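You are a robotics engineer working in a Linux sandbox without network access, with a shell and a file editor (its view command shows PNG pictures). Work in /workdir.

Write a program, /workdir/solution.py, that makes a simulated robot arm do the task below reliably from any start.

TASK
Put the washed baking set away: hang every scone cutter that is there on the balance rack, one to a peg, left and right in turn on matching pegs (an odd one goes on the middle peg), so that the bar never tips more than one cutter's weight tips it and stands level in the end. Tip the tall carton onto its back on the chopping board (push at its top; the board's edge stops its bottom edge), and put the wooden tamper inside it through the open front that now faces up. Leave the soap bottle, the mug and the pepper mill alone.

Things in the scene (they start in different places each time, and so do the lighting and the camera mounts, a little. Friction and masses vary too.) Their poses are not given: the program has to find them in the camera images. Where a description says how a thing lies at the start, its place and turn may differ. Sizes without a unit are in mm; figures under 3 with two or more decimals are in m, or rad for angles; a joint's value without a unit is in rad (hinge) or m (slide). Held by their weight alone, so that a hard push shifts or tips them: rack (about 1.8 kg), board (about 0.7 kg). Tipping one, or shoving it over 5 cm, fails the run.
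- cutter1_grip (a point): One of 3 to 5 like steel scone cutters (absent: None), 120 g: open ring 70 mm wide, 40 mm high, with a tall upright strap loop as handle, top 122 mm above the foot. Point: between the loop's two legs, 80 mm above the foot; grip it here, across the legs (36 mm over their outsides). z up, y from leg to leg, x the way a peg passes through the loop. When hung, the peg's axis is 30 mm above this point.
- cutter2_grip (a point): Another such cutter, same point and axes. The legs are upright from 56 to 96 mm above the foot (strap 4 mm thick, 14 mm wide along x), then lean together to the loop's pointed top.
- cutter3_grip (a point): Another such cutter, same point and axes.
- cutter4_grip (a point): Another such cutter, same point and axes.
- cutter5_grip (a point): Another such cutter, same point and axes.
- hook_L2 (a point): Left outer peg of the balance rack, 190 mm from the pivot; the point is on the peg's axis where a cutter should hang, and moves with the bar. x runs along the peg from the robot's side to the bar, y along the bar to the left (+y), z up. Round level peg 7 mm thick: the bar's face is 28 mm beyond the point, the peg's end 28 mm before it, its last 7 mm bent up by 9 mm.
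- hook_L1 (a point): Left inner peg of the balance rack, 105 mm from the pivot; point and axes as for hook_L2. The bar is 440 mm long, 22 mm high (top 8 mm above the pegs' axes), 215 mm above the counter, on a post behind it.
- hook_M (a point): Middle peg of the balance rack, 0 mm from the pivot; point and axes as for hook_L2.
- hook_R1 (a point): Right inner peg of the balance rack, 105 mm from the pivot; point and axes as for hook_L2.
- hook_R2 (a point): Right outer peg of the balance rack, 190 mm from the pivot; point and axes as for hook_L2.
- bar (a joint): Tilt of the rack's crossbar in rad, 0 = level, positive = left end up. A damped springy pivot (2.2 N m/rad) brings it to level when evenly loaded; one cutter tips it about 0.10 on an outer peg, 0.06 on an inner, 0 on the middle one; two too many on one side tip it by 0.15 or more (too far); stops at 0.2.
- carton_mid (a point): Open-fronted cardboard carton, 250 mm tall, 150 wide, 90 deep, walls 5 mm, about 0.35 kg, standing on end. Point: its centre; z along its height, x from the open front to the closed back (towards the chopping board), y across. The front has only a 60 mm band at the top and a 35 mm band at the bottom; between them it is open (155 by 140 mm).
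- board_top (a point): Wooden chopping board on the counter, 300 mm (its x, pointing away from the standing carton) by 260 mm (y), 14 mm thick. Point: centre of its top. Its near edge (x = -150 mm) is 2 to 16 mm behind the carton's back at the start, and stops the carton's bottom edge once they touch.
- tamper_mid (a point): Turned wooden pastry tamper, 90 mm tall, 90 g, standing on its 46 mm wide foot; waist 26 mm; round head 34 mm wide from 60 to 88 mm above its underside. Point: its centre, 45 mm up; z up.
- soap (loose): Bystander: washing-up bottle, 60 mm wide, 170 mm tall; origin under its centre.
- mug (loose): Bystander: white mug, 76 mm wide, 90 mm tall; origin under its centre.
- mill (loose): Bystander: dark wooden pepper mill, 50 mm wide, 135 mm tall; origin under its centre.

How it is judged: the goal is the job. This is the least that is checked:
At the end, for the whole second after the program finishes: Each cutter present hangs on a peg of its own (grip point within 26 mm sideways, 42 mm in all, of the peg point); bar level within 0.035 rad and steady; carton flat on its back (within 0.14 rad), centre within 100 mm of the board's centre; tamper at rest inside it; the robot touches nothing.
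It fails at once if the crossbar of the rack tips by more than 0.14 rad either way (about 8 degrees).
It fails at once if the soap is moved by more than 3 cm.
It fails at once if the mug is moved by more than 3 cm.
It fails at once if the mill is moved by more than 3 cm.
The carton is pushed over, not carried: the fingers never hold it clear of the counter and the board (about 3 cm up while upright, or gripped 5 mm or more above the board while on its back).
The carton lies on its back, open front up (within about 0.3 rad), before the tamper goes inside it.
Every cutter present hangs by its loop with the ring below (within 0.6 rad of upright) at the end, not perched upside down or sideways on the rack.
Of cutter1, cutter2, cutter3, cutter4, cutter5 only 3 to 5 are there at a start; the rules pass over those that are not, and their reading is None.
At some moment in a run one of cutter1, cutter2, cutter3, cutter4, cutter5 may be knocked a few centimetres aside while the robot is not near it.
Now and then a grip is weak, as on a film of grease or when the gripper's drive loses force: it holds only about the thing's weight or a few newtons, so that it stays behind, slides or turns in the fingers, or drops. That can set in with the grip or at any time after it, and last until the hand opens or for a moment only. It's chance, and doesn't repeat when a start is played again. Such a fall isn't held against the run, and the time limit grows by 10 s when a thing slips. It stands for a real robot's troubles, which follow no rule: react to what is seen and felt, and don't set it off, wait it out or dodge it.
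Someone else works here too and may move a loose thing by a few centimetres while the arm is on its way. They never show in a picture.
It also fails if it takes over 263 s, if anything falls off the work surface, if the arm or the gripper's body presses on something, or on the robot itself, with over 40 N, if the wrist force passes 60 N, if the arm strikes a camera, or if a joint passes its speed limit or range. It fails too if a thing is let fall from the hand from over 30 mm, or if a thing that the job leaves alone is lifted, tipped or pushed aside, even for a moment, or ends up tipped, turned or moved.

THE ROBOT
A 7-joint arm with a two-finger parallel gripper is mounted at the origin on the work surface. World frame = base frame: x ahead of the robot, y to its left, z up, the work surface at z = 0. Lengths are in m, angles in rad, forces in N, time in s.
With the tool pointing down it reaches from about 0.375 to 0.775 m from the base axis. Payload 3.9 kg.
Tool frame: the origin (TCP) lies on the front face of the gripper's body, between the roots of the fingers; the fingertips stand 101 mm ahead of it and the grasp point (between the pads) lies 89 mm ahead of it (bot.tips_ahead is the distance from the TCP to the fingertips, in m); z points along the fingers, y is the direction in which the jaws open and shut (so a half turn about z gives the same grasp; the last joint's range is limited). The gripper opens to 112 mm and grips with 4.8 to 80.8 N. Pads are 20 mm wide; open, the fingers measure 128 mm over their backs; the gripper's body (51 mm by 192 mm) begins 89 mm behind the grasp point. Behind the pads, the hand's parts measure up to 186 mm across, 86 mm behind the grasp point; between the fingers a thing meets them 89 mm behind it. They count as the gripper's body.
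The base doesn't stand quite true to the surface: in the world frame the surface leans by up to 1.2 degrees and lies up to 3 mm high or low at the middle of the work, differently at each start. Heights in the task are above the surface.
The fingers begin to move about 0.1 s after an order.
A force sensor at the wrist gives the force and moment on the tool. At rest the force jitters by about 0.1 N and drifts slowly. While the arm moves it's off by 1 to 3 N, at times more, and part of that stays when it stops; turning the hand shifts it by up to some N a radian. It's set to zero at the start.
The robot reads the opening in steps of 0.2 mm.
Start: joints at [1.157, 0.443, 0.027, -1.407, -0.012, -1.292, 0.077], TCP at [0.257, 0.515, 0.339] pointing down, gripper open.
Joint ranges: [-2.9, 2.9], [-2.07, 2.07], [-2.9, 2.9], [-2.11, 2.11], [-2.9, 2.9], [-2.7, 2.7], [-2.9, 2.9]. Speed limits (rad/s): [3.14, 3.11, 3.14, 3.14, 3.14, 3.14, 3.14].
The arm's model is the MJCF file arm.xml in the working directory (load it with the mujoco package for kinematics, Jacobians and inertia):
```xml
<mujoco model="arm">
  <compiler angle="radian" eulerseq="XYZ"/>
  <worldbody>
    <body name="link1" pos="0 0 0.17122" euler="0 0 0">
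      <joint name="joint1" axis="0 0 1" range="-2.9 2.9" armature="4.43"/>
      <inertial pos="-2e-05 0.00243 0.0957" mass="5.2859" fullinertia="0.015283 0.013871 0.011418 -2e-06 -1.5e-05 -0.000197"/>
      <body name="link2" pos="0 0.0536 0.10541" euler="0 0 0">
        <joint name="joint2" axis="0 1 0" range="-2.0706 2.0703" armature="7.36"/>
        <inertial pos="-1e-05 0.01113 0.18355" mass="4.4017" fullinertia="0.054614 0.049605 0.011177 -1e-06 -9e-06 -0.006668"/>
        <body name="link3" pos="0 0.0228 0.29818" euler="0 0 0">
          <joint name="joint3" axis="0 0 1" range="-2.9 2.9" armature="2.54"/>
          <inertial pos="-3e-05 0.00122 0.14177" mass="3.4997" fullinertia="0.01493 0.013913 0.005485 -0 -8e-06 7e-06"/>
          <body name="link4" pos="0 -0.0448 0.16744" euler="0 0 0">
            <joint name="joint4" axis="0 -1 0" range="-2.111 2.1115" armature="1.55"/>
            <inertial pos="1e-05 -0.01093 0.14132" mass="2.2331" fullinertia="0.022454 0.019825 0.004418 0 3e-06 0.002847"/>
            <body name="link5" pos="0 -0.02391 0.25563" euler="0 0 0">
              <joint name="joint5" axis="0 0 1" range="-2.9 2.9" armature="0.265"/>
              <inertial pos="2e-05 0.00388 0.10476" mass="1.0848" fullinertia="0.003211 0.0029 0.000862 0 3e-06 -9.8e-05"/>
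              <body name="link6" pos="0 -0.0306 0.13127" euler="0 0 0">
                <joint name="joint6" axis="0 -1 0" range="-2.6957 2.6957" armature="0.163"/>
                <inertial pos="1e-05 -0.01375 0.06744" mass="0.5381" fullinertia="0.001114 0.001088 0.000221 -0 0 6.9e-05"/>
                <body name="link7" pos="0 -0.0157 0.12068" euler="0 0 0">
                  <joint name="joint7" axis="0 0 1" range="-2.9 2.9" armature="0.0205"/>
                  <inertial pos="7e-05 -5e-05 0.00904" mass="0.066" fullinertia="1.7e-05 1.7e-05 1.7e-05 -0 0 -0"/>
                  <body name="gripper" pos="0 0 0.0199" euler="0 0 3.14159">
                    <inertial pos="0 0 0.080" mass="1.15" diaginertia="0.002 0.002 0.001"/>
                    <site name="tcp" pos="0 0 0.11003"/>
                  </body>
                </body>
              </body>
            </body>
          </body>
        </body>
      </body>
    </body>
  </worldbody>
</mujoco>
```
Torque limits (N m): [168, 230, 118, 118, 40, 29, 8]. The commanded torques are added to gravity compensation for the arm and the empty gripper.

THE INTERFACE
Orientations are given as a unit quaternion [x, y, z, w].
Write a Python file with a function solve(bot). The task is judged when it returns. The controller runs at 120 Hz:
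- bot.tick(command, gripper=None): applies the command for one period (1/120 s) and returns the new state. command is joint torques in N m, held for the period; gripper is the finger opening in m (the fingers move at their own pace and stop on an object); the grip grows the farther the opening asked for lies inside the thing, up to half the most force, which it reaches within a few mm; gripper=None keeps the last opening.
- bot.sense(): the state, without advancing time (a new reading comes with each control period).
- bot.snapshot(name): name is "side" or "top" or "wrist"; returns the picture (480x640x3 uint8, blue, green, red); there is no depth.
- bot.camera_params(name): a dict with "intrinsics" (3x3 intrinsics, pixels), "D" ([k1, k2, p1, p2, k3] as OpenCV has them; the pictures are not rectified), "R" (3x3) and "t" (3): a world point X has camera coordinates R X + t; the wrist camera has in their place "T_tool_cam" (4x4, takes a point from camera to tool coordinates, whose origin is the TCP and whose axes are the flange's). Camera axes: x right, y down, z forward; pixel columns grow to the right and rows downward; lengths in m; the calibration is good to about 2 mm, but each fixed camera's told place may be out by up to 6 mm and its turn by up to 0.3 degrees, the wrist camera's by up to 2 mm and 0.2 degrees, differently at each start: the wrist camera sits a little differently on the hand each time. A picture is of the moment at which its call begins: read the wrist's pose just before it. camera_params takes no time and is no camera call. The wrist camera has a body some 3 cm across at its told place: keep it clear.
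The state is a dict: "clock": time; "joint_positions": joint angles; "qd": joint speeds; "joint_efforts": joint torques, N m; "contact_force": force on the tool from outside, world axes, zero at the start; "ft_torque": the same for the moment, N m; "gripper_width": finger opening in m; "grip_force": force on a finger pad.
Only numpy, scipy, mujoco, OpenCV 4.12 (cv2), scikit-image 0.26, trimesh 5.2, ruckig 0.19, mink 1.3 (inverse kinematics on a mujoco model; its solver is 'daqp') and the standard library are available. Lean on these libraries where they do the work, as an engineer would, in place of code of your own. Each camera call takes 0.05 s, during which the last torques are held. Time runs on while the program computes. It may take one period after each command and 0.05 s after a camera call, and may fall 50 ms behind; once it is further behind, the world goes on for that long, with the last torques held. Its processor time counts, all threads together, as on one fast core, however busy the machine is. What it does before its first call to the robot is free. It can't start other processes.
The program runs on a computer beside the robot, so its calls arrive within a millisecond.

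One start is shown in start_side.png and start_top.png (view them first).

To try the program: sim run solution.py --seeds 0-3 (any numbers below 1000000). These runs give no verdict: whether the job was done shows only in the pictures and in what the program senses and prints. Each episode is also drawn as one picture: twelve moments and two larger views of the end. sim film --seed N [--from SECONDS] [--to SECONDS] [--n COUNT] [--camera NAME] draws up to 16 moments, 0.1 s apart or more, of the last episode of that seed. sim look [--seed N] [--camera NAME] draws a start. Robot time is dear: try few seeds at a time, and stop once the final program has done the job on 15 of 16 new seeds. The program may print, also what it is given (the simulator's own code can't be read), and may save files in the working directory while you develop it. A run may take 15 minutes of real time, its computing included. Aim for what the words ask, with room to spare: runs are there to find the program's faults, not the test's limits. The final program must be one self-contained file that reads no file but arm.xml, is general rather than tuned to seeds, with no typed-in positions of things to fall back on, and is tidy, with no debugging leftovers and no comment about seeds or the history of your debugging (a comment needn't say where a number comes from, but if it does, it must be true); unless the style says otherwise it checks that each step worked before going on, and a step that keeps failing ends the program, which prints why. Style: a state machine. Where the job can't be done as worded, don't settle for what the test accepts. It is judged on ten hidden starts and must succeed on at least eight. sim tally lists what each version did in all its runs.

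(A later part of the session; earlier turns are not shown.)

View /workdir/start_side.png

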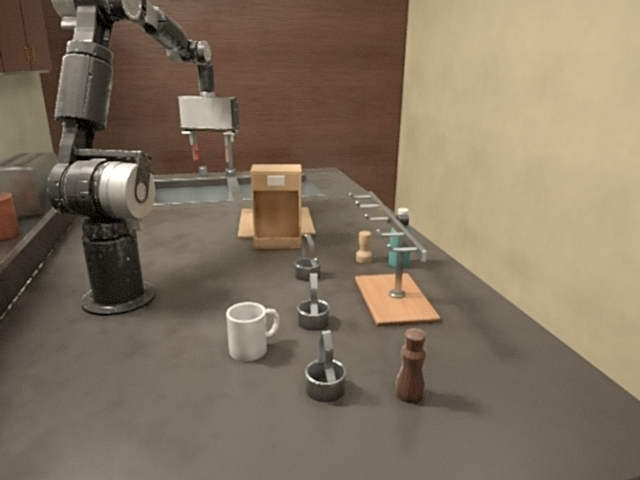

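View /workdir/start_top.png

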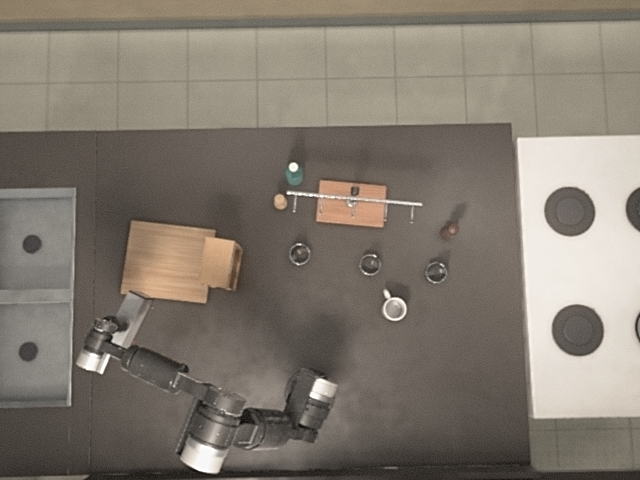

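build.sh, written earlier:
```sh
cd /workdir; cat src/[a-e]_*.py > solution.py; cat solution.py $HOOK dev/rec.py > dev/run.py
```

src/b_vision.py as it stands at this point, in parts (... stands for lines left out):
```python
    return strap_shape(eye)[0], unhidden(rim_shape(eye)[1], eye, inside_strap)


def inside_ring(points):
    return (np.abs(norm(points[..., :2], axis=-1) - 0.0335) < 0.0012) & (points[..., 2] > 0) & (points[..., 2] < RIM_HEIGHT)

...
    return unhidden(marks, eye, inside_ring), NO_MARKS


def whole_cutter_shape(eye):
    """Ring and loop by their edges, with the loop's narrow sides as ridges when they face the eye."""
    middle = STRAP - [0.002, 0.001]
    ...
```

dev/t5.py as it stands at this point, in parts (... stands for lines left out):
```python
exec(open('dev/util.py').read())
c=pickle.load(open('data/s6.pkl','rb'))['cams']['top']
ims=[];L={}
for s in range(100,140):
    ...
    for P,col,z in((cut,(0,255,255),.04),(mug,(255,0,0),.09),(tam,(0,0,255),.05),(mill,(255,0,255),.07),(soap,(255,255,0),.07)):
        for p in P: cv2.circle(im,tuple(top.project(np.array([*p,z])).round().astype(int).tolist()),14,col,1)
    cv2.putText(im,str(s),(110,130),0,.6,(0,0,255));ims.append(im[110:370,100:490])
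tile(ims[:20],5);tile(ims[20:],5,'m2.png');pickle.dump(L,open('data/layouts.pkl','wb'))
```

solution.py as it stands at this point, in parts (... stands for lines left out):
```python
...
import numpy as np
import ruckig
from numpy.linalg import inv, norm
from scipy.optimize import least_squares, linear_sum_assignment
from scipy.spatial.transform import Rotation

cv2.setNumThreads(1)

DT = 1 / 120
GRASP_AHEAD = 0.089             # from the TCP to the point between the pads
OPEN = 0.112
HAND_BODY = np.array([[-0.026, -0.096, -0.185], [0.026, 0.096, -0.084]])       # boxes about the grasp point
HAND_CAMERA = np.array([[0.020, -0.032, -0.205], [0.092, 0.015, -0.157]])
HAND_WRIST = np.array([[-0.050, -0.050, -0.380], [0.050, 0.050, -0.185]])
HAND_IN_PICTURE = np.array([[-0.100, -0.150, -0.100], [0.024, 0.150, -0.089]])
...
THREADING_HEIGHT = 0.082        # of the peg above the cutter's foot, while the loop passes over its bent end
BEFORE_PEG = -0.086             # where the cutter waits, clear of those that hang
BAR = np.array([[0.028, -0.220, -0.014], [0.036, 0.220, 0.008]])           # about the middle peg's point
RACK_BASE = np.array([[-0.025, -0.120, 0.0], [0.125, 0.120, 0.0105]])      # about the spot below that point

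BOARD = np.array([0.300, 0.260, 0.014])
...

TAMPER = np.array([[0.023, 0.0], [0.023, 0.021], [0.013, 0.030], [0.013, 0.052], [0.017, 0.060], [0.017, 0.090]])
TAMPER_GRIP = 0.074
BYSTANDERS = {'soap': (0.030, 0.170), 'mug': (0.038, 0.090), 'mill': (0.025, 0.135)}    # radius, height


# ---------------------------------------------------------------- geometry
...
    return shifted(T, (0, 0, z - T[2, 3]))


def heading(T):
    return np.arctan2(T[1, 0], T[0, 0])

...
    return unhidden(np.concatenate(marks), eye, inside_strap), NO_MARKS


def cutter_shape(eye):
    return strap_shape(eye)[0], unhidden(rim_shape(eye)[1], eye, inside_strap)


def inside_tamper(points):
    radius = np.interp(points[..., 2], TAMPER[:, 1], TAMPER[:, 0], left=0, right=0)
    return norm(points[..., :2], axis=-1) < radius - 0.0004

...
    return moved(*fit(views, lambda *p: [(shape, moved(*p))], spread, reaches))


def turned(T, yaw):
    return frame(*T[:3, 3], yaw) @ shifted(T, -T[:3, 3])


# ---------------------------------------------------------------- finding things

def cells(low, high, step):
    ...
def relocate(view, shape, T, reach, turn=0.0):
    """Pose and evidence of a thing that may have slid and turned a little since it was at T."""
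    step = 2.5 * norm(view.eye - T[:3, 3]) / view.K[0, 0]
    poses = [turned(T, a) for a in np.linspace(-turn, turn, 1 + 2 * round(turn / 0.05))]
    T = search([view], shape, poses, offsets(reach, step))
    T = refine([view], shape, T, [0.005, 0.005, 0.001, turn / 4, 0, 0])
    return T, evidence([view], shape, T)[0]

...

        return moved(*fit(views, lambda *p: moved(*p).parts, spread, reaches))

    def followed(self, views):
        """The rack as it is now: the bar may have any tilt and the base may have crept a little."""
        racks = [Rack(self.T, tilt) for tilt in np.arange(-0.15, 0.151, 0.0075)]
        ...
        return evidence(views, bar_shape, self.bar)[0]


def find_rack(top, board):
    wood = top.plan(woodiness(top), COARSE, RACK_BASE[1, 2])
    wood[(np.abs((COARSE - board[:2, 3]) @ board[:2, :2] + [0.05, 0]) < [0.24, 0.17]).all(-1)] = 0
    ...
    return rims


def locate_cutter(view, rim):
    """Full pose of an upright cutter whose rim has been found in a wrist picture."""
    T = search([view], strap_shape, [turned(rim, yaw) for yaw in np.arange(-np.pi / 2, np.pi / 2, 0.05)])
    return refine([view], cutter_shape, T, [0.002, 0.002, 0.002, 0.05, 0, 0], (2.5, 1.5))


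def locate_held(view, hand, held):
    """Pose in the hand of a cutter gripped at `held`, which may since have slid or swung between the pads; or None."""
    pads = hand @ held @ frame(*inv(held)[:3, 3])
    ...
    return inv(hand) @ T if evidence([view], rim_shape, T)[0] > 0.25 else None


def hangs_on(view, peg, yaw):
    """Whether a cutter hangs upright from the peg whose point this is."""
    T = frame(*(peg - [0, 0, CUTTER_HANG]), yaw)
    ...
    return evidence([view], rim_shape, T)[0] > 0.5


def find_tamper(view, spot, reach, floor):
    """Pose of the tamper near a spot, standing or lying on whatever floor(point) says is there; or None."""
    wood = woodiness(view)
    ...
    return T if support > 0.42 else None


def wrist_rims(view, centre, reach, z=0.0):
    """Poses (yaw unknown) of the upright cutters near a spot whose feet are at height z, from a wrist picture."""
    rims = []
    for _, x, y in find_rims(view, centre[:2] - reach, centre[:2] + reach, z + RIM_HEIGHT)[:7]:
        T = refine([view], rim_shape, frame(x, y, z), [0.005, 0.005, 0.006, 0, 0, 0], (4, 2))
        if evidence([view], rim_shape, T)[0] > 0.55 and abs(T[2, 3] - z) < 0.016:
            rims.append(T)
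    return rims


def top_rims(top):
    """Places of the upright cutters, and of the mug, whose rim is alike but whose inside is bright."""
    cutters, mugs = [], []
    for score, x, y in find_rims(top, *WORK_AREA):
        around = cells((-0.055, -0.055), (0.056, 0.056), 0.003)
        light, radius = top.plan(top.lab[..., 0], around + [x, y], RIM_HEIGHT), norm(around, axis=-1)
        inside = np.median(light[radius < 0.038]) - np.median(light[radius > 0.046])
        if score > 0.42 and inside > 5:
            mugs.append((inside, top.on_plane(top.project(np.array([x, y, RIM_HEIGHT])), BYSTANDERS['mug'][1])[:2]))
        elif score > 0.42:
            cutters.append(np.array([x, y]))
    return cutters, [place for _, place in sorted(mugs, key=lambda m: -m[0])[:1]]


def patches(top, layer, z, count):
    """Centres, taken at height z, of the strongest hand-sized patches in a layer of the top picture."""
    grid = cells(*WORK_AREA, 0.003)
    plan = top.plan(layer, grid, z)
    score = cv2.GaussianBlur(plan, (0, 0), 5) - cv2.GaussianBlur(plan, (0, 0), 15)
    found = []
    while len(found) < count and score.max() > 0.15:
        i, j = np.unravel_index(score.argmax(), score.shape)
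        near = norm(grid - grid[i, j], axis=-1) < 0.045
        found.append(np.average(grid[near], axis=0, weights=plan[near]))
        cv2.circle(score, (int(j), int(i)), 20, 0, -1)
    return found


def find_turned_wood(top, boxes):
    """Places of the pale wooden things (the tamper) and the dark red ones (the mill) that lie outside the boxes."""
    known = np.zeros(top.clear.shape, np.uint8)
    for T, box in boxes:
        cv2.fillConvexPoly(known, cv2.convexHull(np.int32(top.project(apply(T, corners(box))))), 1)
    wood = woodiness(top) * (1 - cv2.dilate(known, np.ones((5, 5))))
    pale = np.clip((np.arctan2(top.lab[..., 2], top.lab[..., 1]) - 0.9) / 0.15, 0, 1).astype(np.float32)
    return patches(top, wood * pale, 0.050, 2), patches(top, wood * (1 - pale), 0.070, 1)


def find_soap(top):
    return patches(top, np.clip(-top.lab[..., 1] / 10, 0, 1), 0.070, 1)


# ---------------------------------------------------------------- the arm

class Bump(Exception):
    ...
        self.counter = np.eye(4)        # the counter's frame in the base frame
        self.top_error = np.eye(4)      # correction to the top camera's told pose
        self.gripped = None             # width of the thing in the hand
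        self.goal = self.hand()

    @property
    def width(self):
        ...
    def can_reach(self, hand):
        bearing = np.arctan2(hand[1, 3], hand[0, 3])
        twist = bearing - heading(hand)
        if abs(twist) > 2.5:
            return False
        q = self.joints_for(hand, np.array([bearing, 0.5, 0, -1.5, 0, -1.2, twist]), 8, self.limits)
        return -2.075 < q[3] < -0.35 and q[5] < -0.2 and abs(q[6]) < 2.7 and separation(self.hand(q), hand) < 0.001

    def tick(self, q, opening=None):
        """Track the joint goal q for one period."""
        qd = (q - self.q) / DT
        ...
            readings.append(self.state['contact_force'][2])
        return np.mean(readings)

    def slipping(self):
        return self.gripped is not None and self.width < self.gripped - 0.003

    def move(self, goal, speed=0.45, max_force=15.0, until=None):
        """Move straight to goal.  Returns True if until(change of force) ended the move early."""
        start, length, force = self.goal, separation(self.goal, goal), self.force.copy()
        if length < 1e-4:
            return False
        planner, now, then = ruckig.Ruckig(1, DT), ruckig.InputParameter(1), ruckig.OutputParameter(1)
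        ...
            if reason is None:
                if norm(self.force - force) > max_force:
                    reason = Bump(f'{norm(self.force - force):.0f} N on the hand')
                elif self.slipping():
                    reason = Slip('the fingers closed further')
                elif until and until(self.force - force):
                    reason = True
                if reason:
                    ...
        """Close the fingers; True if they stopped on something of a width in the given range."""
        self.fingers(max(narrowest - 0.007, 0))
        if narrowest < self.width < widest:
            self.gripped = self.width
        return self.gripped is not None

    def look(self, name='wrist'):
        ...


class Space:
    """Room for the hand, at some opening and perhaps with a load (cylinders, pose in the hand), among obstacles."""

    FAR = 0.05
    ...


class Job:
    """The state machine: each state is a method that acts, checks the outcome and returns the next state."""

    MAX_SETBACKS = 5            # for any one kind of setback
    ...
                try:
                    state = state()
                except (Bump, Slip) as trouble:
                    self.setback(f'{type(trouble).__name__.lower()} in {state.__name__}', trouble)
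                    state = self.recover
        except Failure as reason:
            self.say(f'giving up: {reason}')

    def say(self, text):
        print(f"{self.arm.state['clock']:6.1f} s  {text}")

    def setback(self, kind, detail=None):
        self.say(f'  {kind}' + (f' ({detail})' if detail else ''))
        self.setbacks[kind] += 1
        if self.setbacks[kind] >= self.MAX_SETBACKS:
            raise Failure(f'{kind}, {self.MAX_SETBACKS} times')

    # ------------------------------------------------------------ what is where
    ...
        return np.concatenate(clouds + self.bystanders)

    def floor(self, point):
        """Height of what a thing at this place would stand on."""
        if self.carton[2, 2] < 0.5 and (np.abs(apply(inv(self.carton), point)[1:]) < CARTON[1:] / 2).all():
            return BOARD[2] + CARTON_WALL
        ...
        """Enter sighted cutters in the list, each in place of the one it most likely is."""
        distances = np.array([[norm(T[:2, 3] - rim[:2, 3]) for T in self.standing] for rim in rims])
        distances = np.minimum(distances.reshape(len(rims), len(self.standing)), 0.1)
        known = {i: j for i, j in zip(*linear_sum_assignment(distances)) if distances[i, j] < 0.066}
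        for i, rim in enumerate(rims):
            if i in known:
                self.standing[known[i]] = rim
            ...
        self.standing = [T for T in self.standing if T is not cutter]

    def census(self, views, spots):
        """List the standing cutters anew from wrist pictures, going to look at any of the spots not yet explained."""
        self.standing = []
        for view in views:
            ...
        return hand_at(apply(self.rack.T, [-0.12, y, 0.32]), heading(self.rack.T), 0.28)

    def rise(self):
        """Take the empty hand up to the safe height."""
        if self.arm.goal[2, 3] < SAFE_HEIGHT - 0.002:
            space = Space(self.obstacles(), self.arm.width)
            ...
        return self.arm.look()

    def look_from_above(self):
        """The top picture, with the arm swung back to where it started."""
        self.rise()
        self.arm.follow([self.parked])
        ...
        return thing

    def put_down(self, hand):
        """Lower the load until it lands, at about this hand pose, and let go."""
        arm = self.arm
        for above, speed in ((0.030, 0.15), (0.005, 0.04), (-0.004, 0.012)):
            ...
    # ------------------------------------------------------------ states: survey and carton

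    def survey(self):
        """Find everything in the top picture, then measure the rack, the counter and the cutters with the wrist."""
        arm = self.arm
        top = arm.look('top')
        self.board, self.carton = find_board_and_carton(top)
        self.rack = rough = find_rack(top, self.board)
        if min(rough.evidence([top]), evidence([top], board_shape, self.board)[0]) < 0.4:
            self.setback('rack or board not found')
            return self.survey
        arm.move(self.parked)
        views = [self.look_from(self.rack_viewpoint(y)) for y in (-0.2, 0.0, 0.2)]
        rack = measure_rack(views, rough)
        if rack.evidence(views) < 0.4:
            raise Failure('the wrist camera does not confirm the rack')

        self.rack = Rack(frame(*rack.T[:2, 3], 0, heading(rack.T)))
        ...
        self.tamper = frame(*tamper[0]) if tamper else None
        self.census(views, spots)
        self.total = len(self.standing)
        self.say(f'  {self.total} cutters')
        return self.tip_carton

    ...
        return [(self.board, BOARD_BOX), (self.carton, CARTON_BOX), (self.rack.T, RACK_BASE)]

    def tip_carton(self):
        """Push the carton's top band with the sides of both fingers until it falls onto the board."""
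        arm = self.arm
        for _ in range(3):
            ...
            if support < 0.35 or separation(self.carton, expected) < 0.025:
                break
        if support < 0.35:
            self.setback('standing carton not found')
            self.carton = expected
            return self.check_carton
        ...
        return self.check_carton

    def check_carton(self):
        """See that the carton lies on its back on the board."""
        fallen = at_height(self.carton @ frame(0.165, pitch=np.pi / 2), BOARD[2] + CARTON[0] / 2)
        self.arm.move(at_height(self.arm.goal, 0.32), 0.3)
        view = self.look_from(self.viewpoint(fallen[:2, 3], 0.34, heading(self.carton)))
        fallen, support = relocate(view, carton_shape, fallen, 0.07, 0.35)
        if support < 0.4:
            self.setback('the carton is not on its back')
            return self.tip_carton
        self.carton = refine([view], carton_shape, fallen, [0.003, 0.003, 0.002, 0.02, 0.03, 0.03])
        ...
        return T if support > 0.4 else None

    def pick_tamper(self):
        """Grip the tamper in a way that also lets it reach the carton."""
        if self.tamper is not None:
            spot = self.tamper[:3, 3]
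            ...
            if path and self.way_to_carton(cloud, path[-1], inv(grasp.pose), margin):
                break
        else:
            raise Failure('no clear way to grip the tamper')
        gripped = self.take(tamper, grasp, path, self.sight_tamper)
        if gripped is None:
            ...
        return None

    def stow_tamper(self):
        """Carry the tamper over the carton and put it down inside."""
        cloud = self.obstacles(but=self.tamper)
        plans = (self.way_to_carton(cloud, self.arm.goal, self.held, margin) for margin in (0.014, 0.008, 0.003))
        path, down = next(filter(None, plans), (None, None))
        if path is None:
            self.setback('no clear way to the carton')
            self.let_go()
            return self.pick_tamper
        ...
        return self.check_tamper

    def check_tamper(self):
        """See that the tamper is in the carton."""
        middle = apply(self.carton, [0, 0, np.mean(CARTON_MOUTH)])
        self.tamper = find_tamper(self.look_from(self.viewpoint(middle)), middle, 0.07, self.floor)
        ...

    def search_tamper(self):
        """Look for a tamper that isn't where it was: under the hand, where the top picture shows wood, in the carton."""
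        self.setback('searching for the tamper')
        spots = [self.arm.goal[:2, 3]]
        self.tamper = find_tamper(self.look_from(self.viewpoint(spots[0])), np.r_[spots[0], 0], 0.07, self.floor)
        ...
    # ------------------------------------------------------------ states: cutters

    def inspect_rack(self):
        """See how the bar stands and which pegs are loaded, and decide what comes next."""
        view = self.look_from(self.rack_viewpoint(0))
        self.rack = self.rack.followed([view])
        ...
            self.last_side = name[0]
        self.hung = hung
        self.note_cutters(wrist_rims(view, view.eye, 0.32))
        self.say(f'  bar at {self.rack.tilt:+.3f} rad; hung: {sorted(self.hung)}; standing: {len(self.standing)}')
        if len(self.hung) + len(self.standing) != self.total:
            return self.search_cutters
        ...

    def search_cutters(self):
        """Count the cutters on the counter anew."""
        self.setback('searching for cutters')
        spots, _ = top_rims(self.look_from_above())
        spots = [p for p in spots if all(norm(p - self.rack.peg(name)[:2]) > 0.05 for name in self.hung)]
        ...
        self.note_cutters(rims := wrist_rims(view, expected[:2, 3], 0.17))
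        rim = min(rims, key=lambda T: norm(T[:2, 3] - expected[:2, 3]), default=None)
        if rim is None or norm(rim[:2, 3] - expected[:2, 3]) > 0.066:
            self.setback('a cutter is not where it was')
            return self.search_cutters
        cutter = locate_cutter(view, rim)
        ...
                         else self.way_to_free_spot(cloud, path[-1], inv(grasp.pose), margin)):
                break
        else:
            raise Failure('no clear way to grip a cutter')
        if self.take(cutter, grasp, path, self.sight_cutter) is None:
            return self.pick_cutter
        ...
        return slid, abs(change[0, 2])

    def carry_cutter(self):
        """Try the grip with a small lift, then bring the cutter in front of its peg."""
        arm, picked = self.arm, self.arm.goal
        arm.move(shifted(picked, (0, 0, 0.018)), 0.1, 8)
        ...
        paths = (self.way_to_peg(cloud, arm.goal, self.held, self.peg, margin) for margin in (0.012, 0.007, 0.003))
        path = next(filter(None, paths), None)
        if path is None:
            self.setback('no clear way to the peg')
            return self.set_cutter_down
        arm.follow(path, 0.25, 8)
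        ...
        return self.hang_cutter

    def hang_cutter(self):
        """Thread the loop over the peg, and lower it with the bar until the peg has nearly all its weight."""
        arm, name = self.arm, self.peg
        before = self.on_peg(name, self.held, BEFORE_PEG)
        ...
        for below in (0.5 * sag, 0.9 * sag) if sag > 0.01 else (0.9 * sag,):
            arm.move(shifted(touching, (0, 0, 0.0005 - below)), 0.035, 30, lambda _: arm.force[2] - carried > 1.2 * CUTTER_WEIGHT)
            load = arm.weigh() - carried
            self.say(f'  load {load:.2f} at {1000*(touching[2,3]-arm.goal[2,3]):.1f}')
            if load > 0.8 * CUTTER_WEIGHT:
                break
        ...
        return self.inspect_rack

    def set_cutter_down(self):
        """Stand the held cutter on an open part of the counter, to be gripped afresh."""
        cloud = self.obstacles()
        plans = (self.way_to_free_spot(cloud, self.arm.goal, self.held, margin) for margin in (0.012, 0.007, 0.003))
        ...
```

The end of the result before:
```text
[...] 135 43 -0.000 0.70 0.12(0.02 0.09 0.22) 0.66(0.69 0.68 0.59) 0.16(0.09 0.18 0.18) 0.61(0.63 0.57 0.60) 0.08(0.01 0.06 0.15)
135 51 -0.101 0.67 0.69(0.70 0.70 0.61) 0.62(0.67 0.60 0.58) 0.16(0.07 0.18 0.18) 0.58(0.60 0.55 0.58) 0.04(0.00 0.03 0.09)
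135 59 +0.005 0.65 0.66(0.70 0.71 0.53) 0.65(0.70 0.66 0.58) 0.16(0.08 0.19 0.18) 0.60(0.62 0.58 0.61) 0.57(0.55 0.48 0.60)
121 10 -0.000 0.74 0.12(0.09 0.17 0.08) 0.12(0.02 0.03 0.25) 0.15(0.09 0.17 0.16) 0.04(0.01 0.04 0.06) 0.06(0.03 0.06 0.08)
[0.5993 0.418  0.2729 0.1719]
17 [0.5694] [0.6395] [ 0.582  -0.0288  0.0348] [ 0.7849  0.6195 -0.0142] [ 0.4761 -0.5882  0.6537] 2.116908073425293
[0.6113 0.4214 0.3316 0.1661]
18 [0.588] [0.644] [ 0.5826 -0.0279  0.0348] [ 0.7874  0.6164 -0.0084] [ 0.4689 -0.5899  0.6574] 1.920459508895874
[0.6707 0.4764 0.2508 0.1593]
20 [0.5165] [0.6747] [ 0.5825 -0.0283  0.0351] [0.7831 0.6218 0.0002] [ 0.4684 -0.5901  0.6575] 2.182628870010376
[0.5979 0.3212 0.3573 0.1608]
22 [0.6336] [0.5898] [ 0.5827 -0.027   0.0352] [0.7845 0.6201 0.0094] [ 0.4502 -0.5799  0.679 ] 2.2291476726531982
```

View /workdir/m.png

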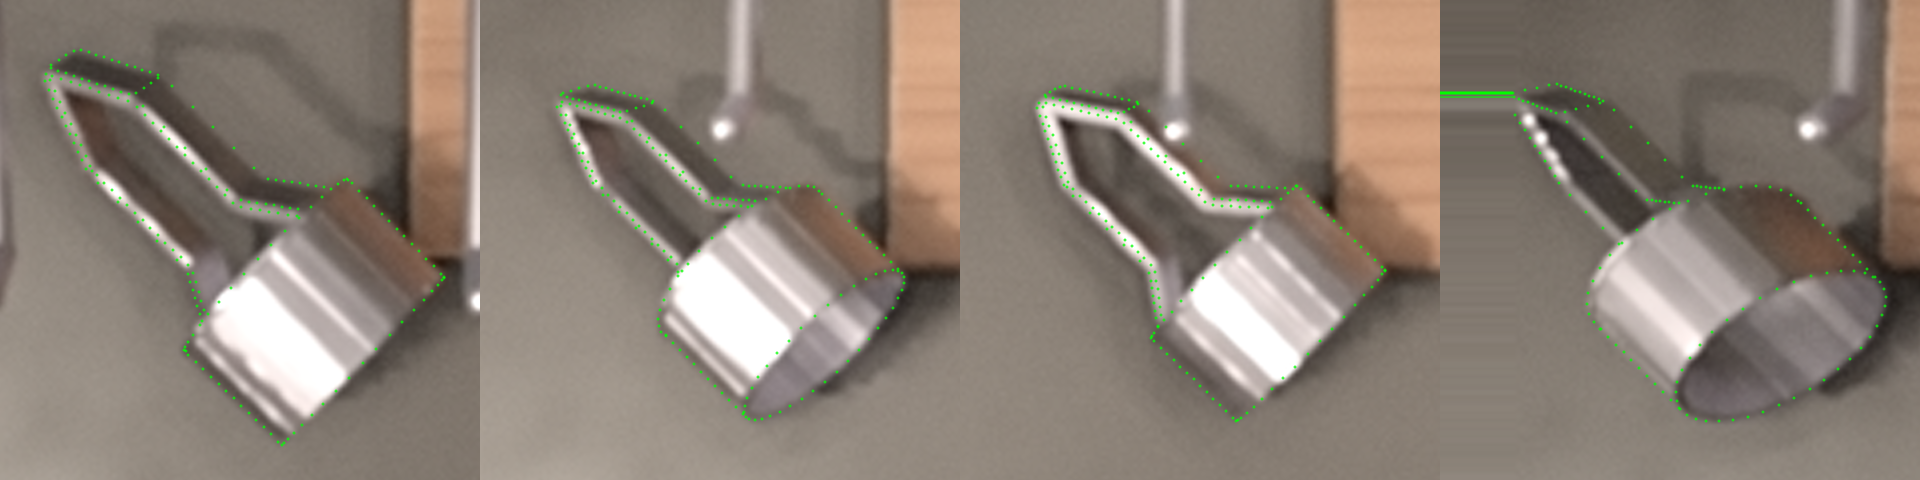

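```bash
cd /workdir; python3 - <<'E'
s=open('src/a_head.py').read()
s=s.replace("RACK_BASE = ","PEG_BOXES = np.array([[[[-0.021, y - 0.0035, -0.0035], [0.028, y + 0.0035, 0.0035]],\n                       [[-0.031, y - 0.0035, 0.0], [-0.021, y + 0.0035, 0.0125]]] for y in PEGS.values()]).reshape(-1, 2, 3)\nRACK_BASE = ")
s=s.replace("\nBOARD = ","RACK_POST = np.array([[0.037, -0.016, 0.0], [0.082, 0.016, 0.236]])\n\nBOARD = ")
s=s.replace("BYSTANDERS = {'soap': (0.030, 0.170), 'mug': (0.038, 0.090), 'mill': (0.025, 0.135)}    # radius, height\n","SOAP, MUG, MILL = (0.030, 0.170), (0.038, 0.090), (0.025, 0.135)       # radius, height\nMUG_HANDLE = np.array([[0.038, -0.012, 0.0], [0.074, 0.012, 0.082]])\n")
s=s.replace("def heading",'''def turned(T, yaw):
    """T turned on the spot about the vertical."""
    return frame(*T[:3, 3], yaw) @ shifted(T, -T[:3, 3])


def heading''')
open('src/a_head.py','w').write(s)

s=open('src/b_vision.py').read()
s=s.replace('''def turned(T, yaw):
    return frame(*T[:3, 3], yaw) @ shifted(T, -T[:3, 3])


''','')
# shapes
a=s.index("def cutter_shape"); b=s.index("def inside_ring")
s=s[:a]+s[b:]
s=s.replace("def whole_cutter_shape(eye):",'''def cutter_shape(eye):
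    """An upright cutter: the edges of ring and loop, and the bright rim."""
    return np.concatenate([strap_shape(eye)[0], ring_shape(eye)[0]]), unhidden(rim_shape(eye)[1], eye, inside_strap)


def fallen_cutter_shape(eye):''')
# rack
a=s.index("    def followed"); b=s.index("def find_rack")
s=s[:a]+'''    def followed(self, view):
        """The rack where the view shows it: this one, unless somebody has moved it."""
        def best(rack, axis):
            shifts = np.outer(np.arange(-0.055, 0.0551, 0.001), rack.T[:3, axis])
            scores = sum(evidence([view], shape, T, shifts) for shape, T in rack.parts)
            return scores.max(), Rack(shifted(rack.T, shifts[scores.argmax()]), self.tilt)

        stays = sum(evidence([view], shape, T, offsets(0.002, 0.001)) for shape, T in self.parts).max()
        if stays > 1.05:
            return self
        turns = (best(best(Rack(turned(self.T, yaw), self.tilt), 0)[1], 1) for yaw in np.arange(-0.15, 0.151, 0.015))
        score, rack = max(turns, key=lambda found: found[0])
        if score < max(stays + 0.15, 0.8):
            return self
        return rack.fitted([view], [0.003, 0.003, 0, 0.01, 0, 0, 0], (3, 2, 1.5))

    def inspected(self, view):
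        """The rack with its bar's tilt measured, from a view of the whole of it."""
        base = relocate(view, base_shape, self.T, 0.055, 0.15)[0]
        T = base if separation(base, self.T) > 0.004 else self.T
        racks = [Rack(T, tilt) for tilt in np.arange(-0.15, 0.151, 0.0075)]
        rack = max(racks, key=lambda r: evidence([view], bar_shape, r.bar, offsets(0.001, 0.001)).max())
        rack = rack.fitted([view], [0.001, 0.001, 0, 0.003, 0, 0, 0.02], (3, 2, 1.5))
        return Rack(T, rack.tilt) if T is self.T else rack

    def evidence(self, views):
        return evidence(views, bar_shape, self.bar)[0]

    def overhead(self):
        """The bar and the pegs, as solids that hide what is below them."""
        return [apply(self.bar, corners(box)) for box in (BAR, *PEG_BOXES)]


'''+s[b:]
a=s.index("def locate_cutter"); b=s.index("def locate_held")
s=s[:a]+'''def locate_cutter(view, rim, about):
    """Full pose of an upright cutter whose rim has been found; its heading is within a quarter turn of `about`."""
    poses = [frame(*rim[:3, 3], about + yaw) for yaw in np.arange(-np.pi / 2, np.pi / 2, 0.05)]
    return refine([view], cutter_shape, search([view], strap_shape, poses), [0.002, 0.002, 0.002, 0.05, 0, 0], (2.5, 1.5))


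def on_its_side(centre, yaw, droop=0.0):
    """Pose of a cutter that lies with its ring's centre above a point, its loop towards yaw, drooping by an angle."""
    height = 0.035 * np.cos(droop) + RIM_HEIGHT / 2 * np.sin(droop)
    return frame(*(centre + [0, 0, height]), yaw, np.pi / 2 + droop) @ frame(z=-RIM_HEIGHT / 2)


def find_fallen_cutter(view, spot, floor):
    """Pose of a cutter lying on its side near a spot, with y level whichever way the loop has rolled; or None."""
    poses = [on_its_side(np.r_[spot, 0], yaw) for yaw in np.arange(0, np.pi, 0.12)]
    ring = refine([view], ring_shape, search([view], ring_shape, poses, offsets(0.06, 0.003)), [0.004, 0.004, 0, 0.05, 0, 0])
    centre, yaw = apply(ring, [0, 0, RIM_HEIGHT / 2]), np.arctan2(ring[1, 2], ring[0, 2])
    centre[2] = floor(centre)
    poses = [on_its_side(centre, yaw + flip, droop) @ frame(yaw=roll)
             for flip in (0, np.pi) for droop in (0, 0.33) for roll in np.arange(0, np.pi, 0.2)]
    T = search([view], fallen_cutter_shape, poses, offsets(0.004, 0.002))
    T = refine([view], fallen_cutter_shape, T, [0.003, 0.003, 0.002, 0.04, 0.05, 0.05])
    if evidence([view], fallen_cutter_shape, T)[0] < 0.4:
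        return None
    return frame(*T[:3, 3], np.arctan2(T[1, 2], T[0, 2]), np.arccos(T[2, 2]))


def clutter(view):
    """Places where the view shows something with sharp edges, the most striking first."""
    sharp = np.clip((np.sqrt(view.edges[..., 0] + view.edges[..., 2]) - 2.5) / 3, 0, 1) * view.clear
    return patches(view, sharp, 0.035, 3, 0.06, 7)


'''+s[b:]
a=s.index("def hangs_on"); b=s.index("def find_tamper")
s=s[:a]+'''def hangs_on(view, rack, name):
    """Whether a cutter hangs upright from this peg."""
    T = frame(*(rack.peg(name) - [0, 0, CUTTER_HANG]), heading(rack.T))
    shifts = cells((-0.024, -0.006), (0.021, 0.0061), 0.0015).reshape(-1, 2) @ rack.T[:3, :2].T
    T = search([view], cutter_shape, [turned(T, yaw) for yaw in (-0.2, 0, 0.2)], shifts)
    T = refine([view], cutter_shape, T, [0.002, 0.002, 0.002, 0.05, 0.03, 0.03], (3, 1.5))
    return evidence([view], cutter_shape, T)[0] > 0.33


'''+s[b:]
a=s.index("def top_rims"); 
s=s[:a]+'''def top_rims(top):
    """Places of the upright cutters, and the pose of the mug (x to its handle), whose rim is alike but which is white."""
    cutters, whitest, mug = [], 5, None
    around = cells((-0.055, -0.055), (0.056, 0.056), 0.003)
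    radius = norm(around, axis=-1)
    for score, x, y in find_rims(top, *WORK_AREA):
        light = top.plan(top.lab[..., 0], around + [x, y], RIM_HEIGHT)
        whiteness = np.median(light[radius < 0.038]) - np.median(light[radius > 0.046])
        if score > 0.42 and whiteness < 5:
            cutters.append(np.array([x, y]))
        elif score > 0.42 and whiteness > whitest:
            whitest, mug = whiteness, top.on_plane(top.project(np.array([x, y, RIM_HEIGHT])), MUG[1])[:2]
    if mug is None:
        return cutters, None
    rings = np.array([circle(r, 0, 48)[:, 0, :2] for r in (0.050, 0.055, 0.060)])
    return cutters, frame(*mug, 0, top.plan(top.lab[..., 0], rings + mug, 0.070).sum(0).argmax() * 2 * np.pi / 48)


def patches(view, layer, z, count, least=0.15, size=5):
    """Centres, taken at height z, of the strongest small patches in a layer of a picture."""
    grid = cells(*WORK_AREA, 0.003)
    plan = view.plan(layer, grid, z)
    score = cv2.GaussianBlur(plan, (0, 0), size) - cv2.GaussianBlur(plan, (0, 0), 3 * size)
    found = []
    while len(found) < count and score.max() > least:
        i, j = np.unravel_index(score.argmax(), score.shape)
        near = norm(grid - grid[i, j], axis=-1) < 0.045
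        found.append(np.average(grid[near], axis=0, weights=plan[near]))
        cv2.circle(score, (int(j), int(i)), 4 * size, 0, -1)
    return found


def find_turned_wood(top, boxes):
    """Places of the pale wooden things (the tamper) and the dark red one (the mill) that lie outside the boxes."""
    wood = woodiness(top) * top.without([apply(T, corners(box)) for T, box in boxes]).clear
    pale = np.clip((np.arctan2(top.lab[..., 2], top.lab[..., 1]) - 0.9) / 0.15, 0, 1).astype(np.float32)
    return patches(top, wood * pale, 0.050, 3), patches(top, wood * (1 - pale), 0.070, 1)


def find_soap(top):
    return patches(top, np.clip(-top.lab[..., 1] / 10, 0, 1), 0.070, 1)

'''
s=s.replace("if evidence([view], rim_shape, T)[0] > 0.55 and","if evidence([view], rim_shape, T)[0] > 0.5 and")
s=s.replace("""    poses = [turned(T, a) for a in np.linspace(-turn, turn, 1 + 2 * round(turn / 0.05))]
    T = search([view], shape, poses, offsets(reach, step))
""","""    poses = [turned(T, a) for a in np.linspace(-turn, turn, 1 + 2 * round(turn / 0.05))]
    T = search([view], shape, poses, offsets(reach, step))
""")
open('src/b_vision.py','w').write(s)

s=open('src/c_arm.py').read()
s=s.replace('''    def slipping(self):
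        return self.gripped is not None and self.width < self.gripped - 0.003
''','''    def holds(self):
        return self.gripped is not None and self.width > self.gripped - 0.003

    def holds_firmly(self):
        return self.holds() and self.state['grip_force'] > 25
''')
s=s.replace('''    def move(self, goal, speed=0.45, max_force=15.0, until=None):
        """Move straight to goal.  Returns True if until(change of force) ended the move early."""
        start, length, force = self.goal, separation(self.goal, goal), self.force.copy()
''','''    def move(self, goal, speed=0.45, max_force=15.0, until=None):
        """Move straight to goal; stop with Bump or Slip on trouble.  True if until(change of force) ended the move."""
        start, length, force = self.goal, separation(self.goal, goal), self.force.copy()
''')
s=s.replace('''                elif self.slipping():
                    reason = Slip('the fingers closed further')
''','''                elif self.gripped and not self.holds():
                    reason = Slip('the fingers closed further')
                elif self.gripped and self.wants_firm_grip and not self.holds_firmly():
                    reason = Slip('the grip went weak')
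''')
s=s.replace("        self.goal = self.hand()\n","        self.wants_firm_grip = True     # False once the quickest way to safety is to go on\n        self.goal = self.hand()\n")
s=s.replace("            self.gripped = self.width\n","            self.gripped, self.wants_firm_grip = self.width, True\n")
s=s.replace("    def tick(self",'''    def can_follow(self, start, end):
        """Whether the straight move stays within reach; the start is taken as reachable."""
        count = int(separation(start, end) / 0.12) + 1
        return (abs(heading(end) - heading(start)) < 2.4
                and all(self.can_reach(between(start, end, k / count)) for k in range(count, 0, -1)))

    def tick(self''')
s=s.replace('''        if abs(twist) > 2.5:
            return False
''','''        if abs(twist) > 2.5 or not 0.42 < norm(apply(hand, WRIST_CENTRE) - SHOULDER) < 0.86:
            return False
''')
open('src/c_arm.py','w').write(s)
s=open('src/a_head.py').read()
s=s.replace("OPEN = 0.112\n","OPEN = 0.112\nSHOULDER, WRIST_CENTRE = np.array([0, 0, 0.2766]), np.array([0, 0, -0.3396])    # in the base's and the hand's frame\n")
open('src/a_head.py','w').write(s)
E
cat > src/d_plan.py <<'E'

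# ---------------------------------------------------------------- keeping clear of things
# Obstacles are clouds of surface points; the hand is a few boxes and its load a few cylinders.

CLOUD_STEP = 0.008
SAFE_HEIGHT = 0.290             # of the grasp point: the empty hand then passes over everything
STAND_OFF = 0.070               # from the grasp, where the hand takes a last look
LOW_CARRY = 0.018               # things are carried this low wherever the way is clear, so that a fall is short
MARGINS = (0.013, 0.008, 0.004)

CUTTER_LOAD = ((0.035, 0.0, 0.042), (0.026, 0.042, 0.057), (0.019, 0.057, 0.122))      # radius, bottom, top
TAMPER_LOAD = ((0.023, 0.0, 0.030), (0.017, 0.030, 0.090))


def box_cloud(box):
    axes = [np.linspace(a, b, int((b - a) / CLOUD_STEP) + 2) for a, b in box.T]
    points = np.stack(np.meshgrid(*axes), -1).reshape(-1, 3)
    return points[((points == box[0]) | (points == box[1])).any(1)]


def round_cloud(cylinders):
    rings = []
    for radius, bottom, top in cylinders:
        levels = [(radius, z) for z in np.linspace(bottom, top, int((top - bottom) / 0.012) + 2)]
        levels += [(r, top) for r in np.arange(0.003, radius, 0.010)]
        rings += [circle(r, z, int(2 * np.pi * r / CLOUD_STEP) + 2)[:, 0] for r, z in levels]
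    return np.concatenate(rings)


CUTTER_CLOUD, TAMPER_CLOUD = round_cloud(CUTTER_LOAD), round_cloud(TAMPER_LOAD)
CARTON_CLOUD, BOARD_CLOUD = box_cloud(CARTON_BOX), top_outline(*BOARD_BOX, CLOUD_STEP)[:, 0]
BAR_CLOUD = np.concatenate([box_cloud(box) for box in (BAR, *PEG_BOXES)])
STAND_CLOUD = np.concatenate([top_outline(*RACK_BASE, CLOUD_STEP)[:, 0], box_cloud(RACK_POST)])


class Space:
    """Room for the hand, at some opening and perhaps with a load (cylinders, pose in the hand), among obstacles."""

    FAR = 0.04

    def __init__(self, cloud, opening, load=None):
        self.cloud = np.ascontiguousarray(cloud.T, np.float32)
        self.cylinders, self.to_load = (load[0], inv(load[1]).astype(np.float32)) if load else ((), None)
        boxes = np.concatenate([finger_boxes(opening), [HAND_BODY, HAND_CAMERA, HAND_WRIST]])
        self.corners = np.concatenate([corners(box) for box in boxes])
        self.centres = np.float32(boxes.mean(1))[..., None]
        self.halves = np.float32(boxes[:, 1] - boxes[:, 0])[..., None] / 2

    def gaps(self, hand):
        """Distances of the hand and of its load from the nearest obstacle; negative where they overlap."""
        points = np.float32(hand[:3, :3].T) @ (self.cloud - np.float32(hand[:3, 3:]))
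        points = points[:, (np.abs(points[0]) < 0.135) & (np.abs(points[1]) < 0.135) & (points[2] < 0.15)]
        gaps = np.array([self.FAR, self.FAR])
        if points.size:
            outside = np.abs(points - self.centres) - self.halves
            overlap = outside.max(1).min()
            gaps[0] = overlap if overlap < 0 else np.sqrt(np.square(np.maximum(outside, 0)).sum(1).min())
        if points.size and self.cylinders:
            x, y, z = self.to_load[:3, :3] @ points + self.to_load[:3, 3:]
            for radius, bottom, top in self.cylinders:
                beside, beyond = np.hypot(x, y) - radius, np.abs(z - np.clip(z, bottom, top))
                gaps[1] = min(gaps[1], np.where(beyond > 0, np.hypot(np.maximum(beside, 0), beyond), beside).min())
        if (self.corners @ hand[2, :3]).min() + hand[2, 3] < 0.003:
            gaps[0] = -1
        return np.minimum(gaps, self.FAR)

    def passable(self, path, margin):
        """Whether hand and load keep the margin along the path; where they start with less, they may not lose any."""
        allowed = np.minimum(margin, self.gaps(path[0]) - 0.0015)
        if (self.gaps(path[-1]) < allowed).any():
            return False
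        for start, end in itertools.pairwise(path):
            length, share = separation(start, end), 0.0
            while length > 1e-4 and share < 1:
                gaps = self.gaps(between(start, end, share))
                if (gaps < allowed).any():
                    return False
                allowed = np.clip(gaps - 0.0015, allowed, margin)
                share += max(gaps.min() - margin / 2, 0.006) / length
        return True


def ways_up(space, arm, start, height, margin, lift=0.0):
    """Clear paths from start up to a height: straight, or else with a lift and a step aside first."""
    low = shifted(start, (0, 0, lift))
    paths = [[start]] + [[start, low, frame(*(distance * frame(yaw=heading(start) + np.pi + turn)[:3, 0])) @ low]
                         for distance in (0.035, 0.08, 0.15) for turn in np.array([0, 1, -1, 2, -2, 3, -3, 4]) * np.pi / 4]
    for path in paths:
        path.append(at_height(path[-1], height))
        if space.passable(path, margin) and all(map(arm.can_reach, path[-2:])):
            yield path


def way_in(cloud, target, arm, grasp, opening, margin):
    """A path from the safe height to the grasp whose last leg brings the target between the fingers; or None."""
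    around, with_target = Space(cloud, opening), Space(np.concatenate([cloud, target]), opening)
    if around.gaps(grasp)[0] < margin or not arm.can_reach(grasp):
        return None
    pitch, back = np.arcsin(grasp[2, 0]), -frame(yaw=heading(grasp))[:3, 0]
    for lean in (pitch, pitch / 2, pitch + np.copysign(0.4, pitch)):
        near = shifted(grasp, STAND_OFF * (np.sin(lean) * back + [0, 0, np.cos(lean)]))
        if around.passable([grasp, near], margin) and arm.can_reach(near):
            for path in ways_up(with_target, arm, near, SAFE_HEIGHT, margin):
                return [*path[::-1], grasp]
    return None


def way_across(space, arm, start, goals, heights, margin):
    """A path for the loaded hand: up from start, across at the lowest clear height, and to the first of the goals it can."""
    goals = list(itertools.islice((goal for goal in goals if (space.gaps(goal) > [margin, 0.002]).all() and arm.can_reach(goal)), 6))
    for height in heights if goals else ():
        ends = [[at_height(goal, height), goal] for goal in goals]
        ends = [end for end in ends if space.passable(end[::-1], margin)]
        lift = LOW_CARRY if (start[2, 3] < heights[0] - 0.005) else 0.0
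        for path in itertools.islice(ways_up(space, arm, start, height, margin, lift), 12 if ends else 0):
            for end in ends:
                if space.passable([path[-1], end[0]], margin) and arm.can_follow(path[-1], end[0]):
                    return path[1:] + end
    return None

E
cat > src/e_job.py <<'E'

# ---------------------------------------------------------------- grasps

Grasp = collections.namedtuple('Grasp', 'pose opening widths')      # hand in the thing's frame; opening before; widths after

# Across the loop's legs: the cutter can then go straight onto a peg.
HANGING_GRASPS = [Grasp(hand_at((0, 0, CUTTER_GRIP), 0, pitch), 0.068, (0.033, 0.041))
                  for pitch in (0, 0.1, 0.2, 0.3, -0.1, 0.4, -0.2, 0.5)]


def clearing_grasps():
    """Grasps, high on the legs or across the loop's top, that only serve to pull a cutter out from under the rack."""
    costed = []
    for pitch in np.arange(-0.9, 0.91, 0.15):
        costed += [(abs(pitch) + 2 * abs(twist), Grasp(hand_at((0, 0, 0.086), twist, pitch), 0.068, (0.030, 0.043)))
                   for twist in (0, 0.12, -0.12)]
        costed += [(abs(pitch) + abs(twist), Grasp(hand_at((0, 0, 0.107), side + twist, pitch), 0.064, (0.011, 0.036)))
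                   for twist in (0, 0.25, -0.25, 0.5, -0.5, 0.7, -0.7) for side in (np.pi / 2, -np.pi / 2)]
    return [grasp for _, grasp in sorted(costed, key=lambda item: item[0])]


CLEARING_GRASPS = clearing_grasps()

# Across the ring of a fallen cutter, the hand at a growing angle to the cutter's axis.
RING_GRASPS = [Grasp(hand_at((0, 0, 0.022), yaw, sign * angle), 0.102, (0.064, 0.078))
               for angle in (0.9, 1.1, 1.3, 1.5, 1.7, 1.9, 2.1, 2.3) for yaw, sign in ((0, 1), (np.pi, -1))]


def tamper_grasps(tamper):
    """By the head from any side if it stands, by the waist if it lies."""
    if tamper[2, 2] < 0.7:
        along, waist = np.arctan2(tamper[1, 2], tamper[0, 2]), apply(tamper, [0, 0, 0.041])
        return [Grasp(inv(tamper) @ hand_at(waist, yaw, pitch), 0.074, (0.022, 0.044))
                for pitch in (0, 0.25, -0.25, 0.5, -0.5, 0.7, -0.7) for yaw in (along, along + np.pi)]
    bearing, head = np.arctan2(tamper[1, 3], tamper[0, 3]), apply(tamper, [0, 0, TAMPER_GRIP])
    return [Grasp(inv(tamper) @ hand_at(head, bearing + turn, pitch), 0.066, (0.030, 0.038))
            for pitch in (0, 0.2, -0.2, 0.4, -0.4, 0.6, -0.6, 0.8, -0.8) for turn in sorted(np.arange(-1.8, 1.81, 0.2), key=abs)]


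# ---------------------------------------------------------------- the job

class Job:
    """The state machine: each state is a method that acts, checks the outcome and returns the next state."""

    MAX_SETBACKS = 5            # of any one kind

    def __init__(self, bot):
        self.arm = Arm(bot)
        self.parked = at_height(self.arm.goal, 0.32)
        self.rack = self.board = self.carton = self.tamper = None
        self.bystanders = []    # a point cloud each
        self.stowed = False     # whether the tamper is in the carton
        self.total = 0          # how many cutters there are
        self.standing = []      # poses of the cutters that stand on the counter
        self.fallen = []        # and of those that lie on their sides
        self.postponed = []     # places of cutters that can't be gripped as things stand
        self.hung = set()       # names of the loaded pegs
        self.last_side = None   # 'L' or 'R': where the latest cutter went
        self.held = None        # pose in the hand of the thing gripped
        self.peg = None         # where the cutter in the hand is to go
        self.lost_at = None     # where the hand was at the latest trouble
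        self.resume = None      # the state that carries the thing in the hand on its way
        self.setbacks = collections.Counter()

    def run(self):
        state = self.survey
        try:
            while state:
                self.say(state.__name__)
                try:
                    state = state()
                except (Bump, Slip) as trouble:
                    self.setback(f'{type(trouble).__name__.lower()} in {state.__name__}', trouble)
                    state = self.recover
        except Failure as reason:
            self.say(f'giving up: {reason}')

    def say(self, text):
        print(f"{self.arm.state['clock']:6.1f} s  {text}")

    def setback(self, kind, detail=None):
        self.say(f'  {kind}' + (f' ({detail})' if detail else ''))
        self.setbacks[kind] += 1
        if self.setbacks[kind] >= self.MAX_SETBACKS:
            raise Failure(f'{kind}, {self.MAX_SETBACKS} times')

    # ------------------------------------------------------------ what is where

    def loose_things(self, but=None):
        """Point clouds of the cutters, the tamper and the bystanders, but for one thing given by its pose."""
        clouds = [apply(T, CUTTER_CLOUD) for T in self.standing + self.fallen if T is not but]
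        clouds += [self.rack.peg(name) - [0, 0, CUTTER_HANG] + CUTTER_CLOUD for name in self.hung]
        if self.tamper is not None and self.tamper is not but:
            clouds.append(apply(self.tamper, TAMPER_CLOUD))
        return clouds + self.bystanders

    def obstacles(self, but=None):
        return np.concatenate(self.loose_things(but) + [apply(self.rack.T, STAND_CLOUD), apply(self.rack.bar, BAR_CLOUD),
                                                        apply(self.carton, CARTON_CLOUD), apply(self.board, BOARD_CLOUD)])

    def wooden_boxes(self):
        return [(self.board, BOARD_BOX), (self.carton, CARTON_BOX), (self.rack.T, RACK_BASE)]

    def floor(self, point):
        """Height of what a thing at this place would stand on."""
        if self.carton[2, 2] < 0.5 and (np.abs(apply(inv(self.carton), point)[1:]) < CARTON[1:] / 2).all():
            return BOARD[2] + CARTON_WALL
        for T, (low, high) in ((self.board, BOARD_BOX), (self.rack.T, RACK_BASE)):
            local = apply(inv(T), point)[:2]
            if (local > low[:2]).all() and (local < high[:2]).all():
                return high[2]
        return 0.0

    def in_carton(self, tamper):
        return self.floor(apply(tamper, [0, 0, 0.045])) > BOARD[2]

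    def mouth(self):
        return apply(self.carton, [-CARTON[0] / 2, 0, np.mean(CARTON_MOUTH)])

    def note_cutters(self, view, centre, reach):
        """Enter the standing cutters that a view shows near a place, each instead of the entry it most likely is."""
        rims = wrist_rims(self.below_rack(view), centre, reach)
        distances = np.array([[norm(T[:2, 3] - rim[:2, 3]) for T in self.standing] for rim in rims])
        distances = np.minimum(distances.reshape(len(rims), len(self.standing)), self.MOVED_AT_MOST)
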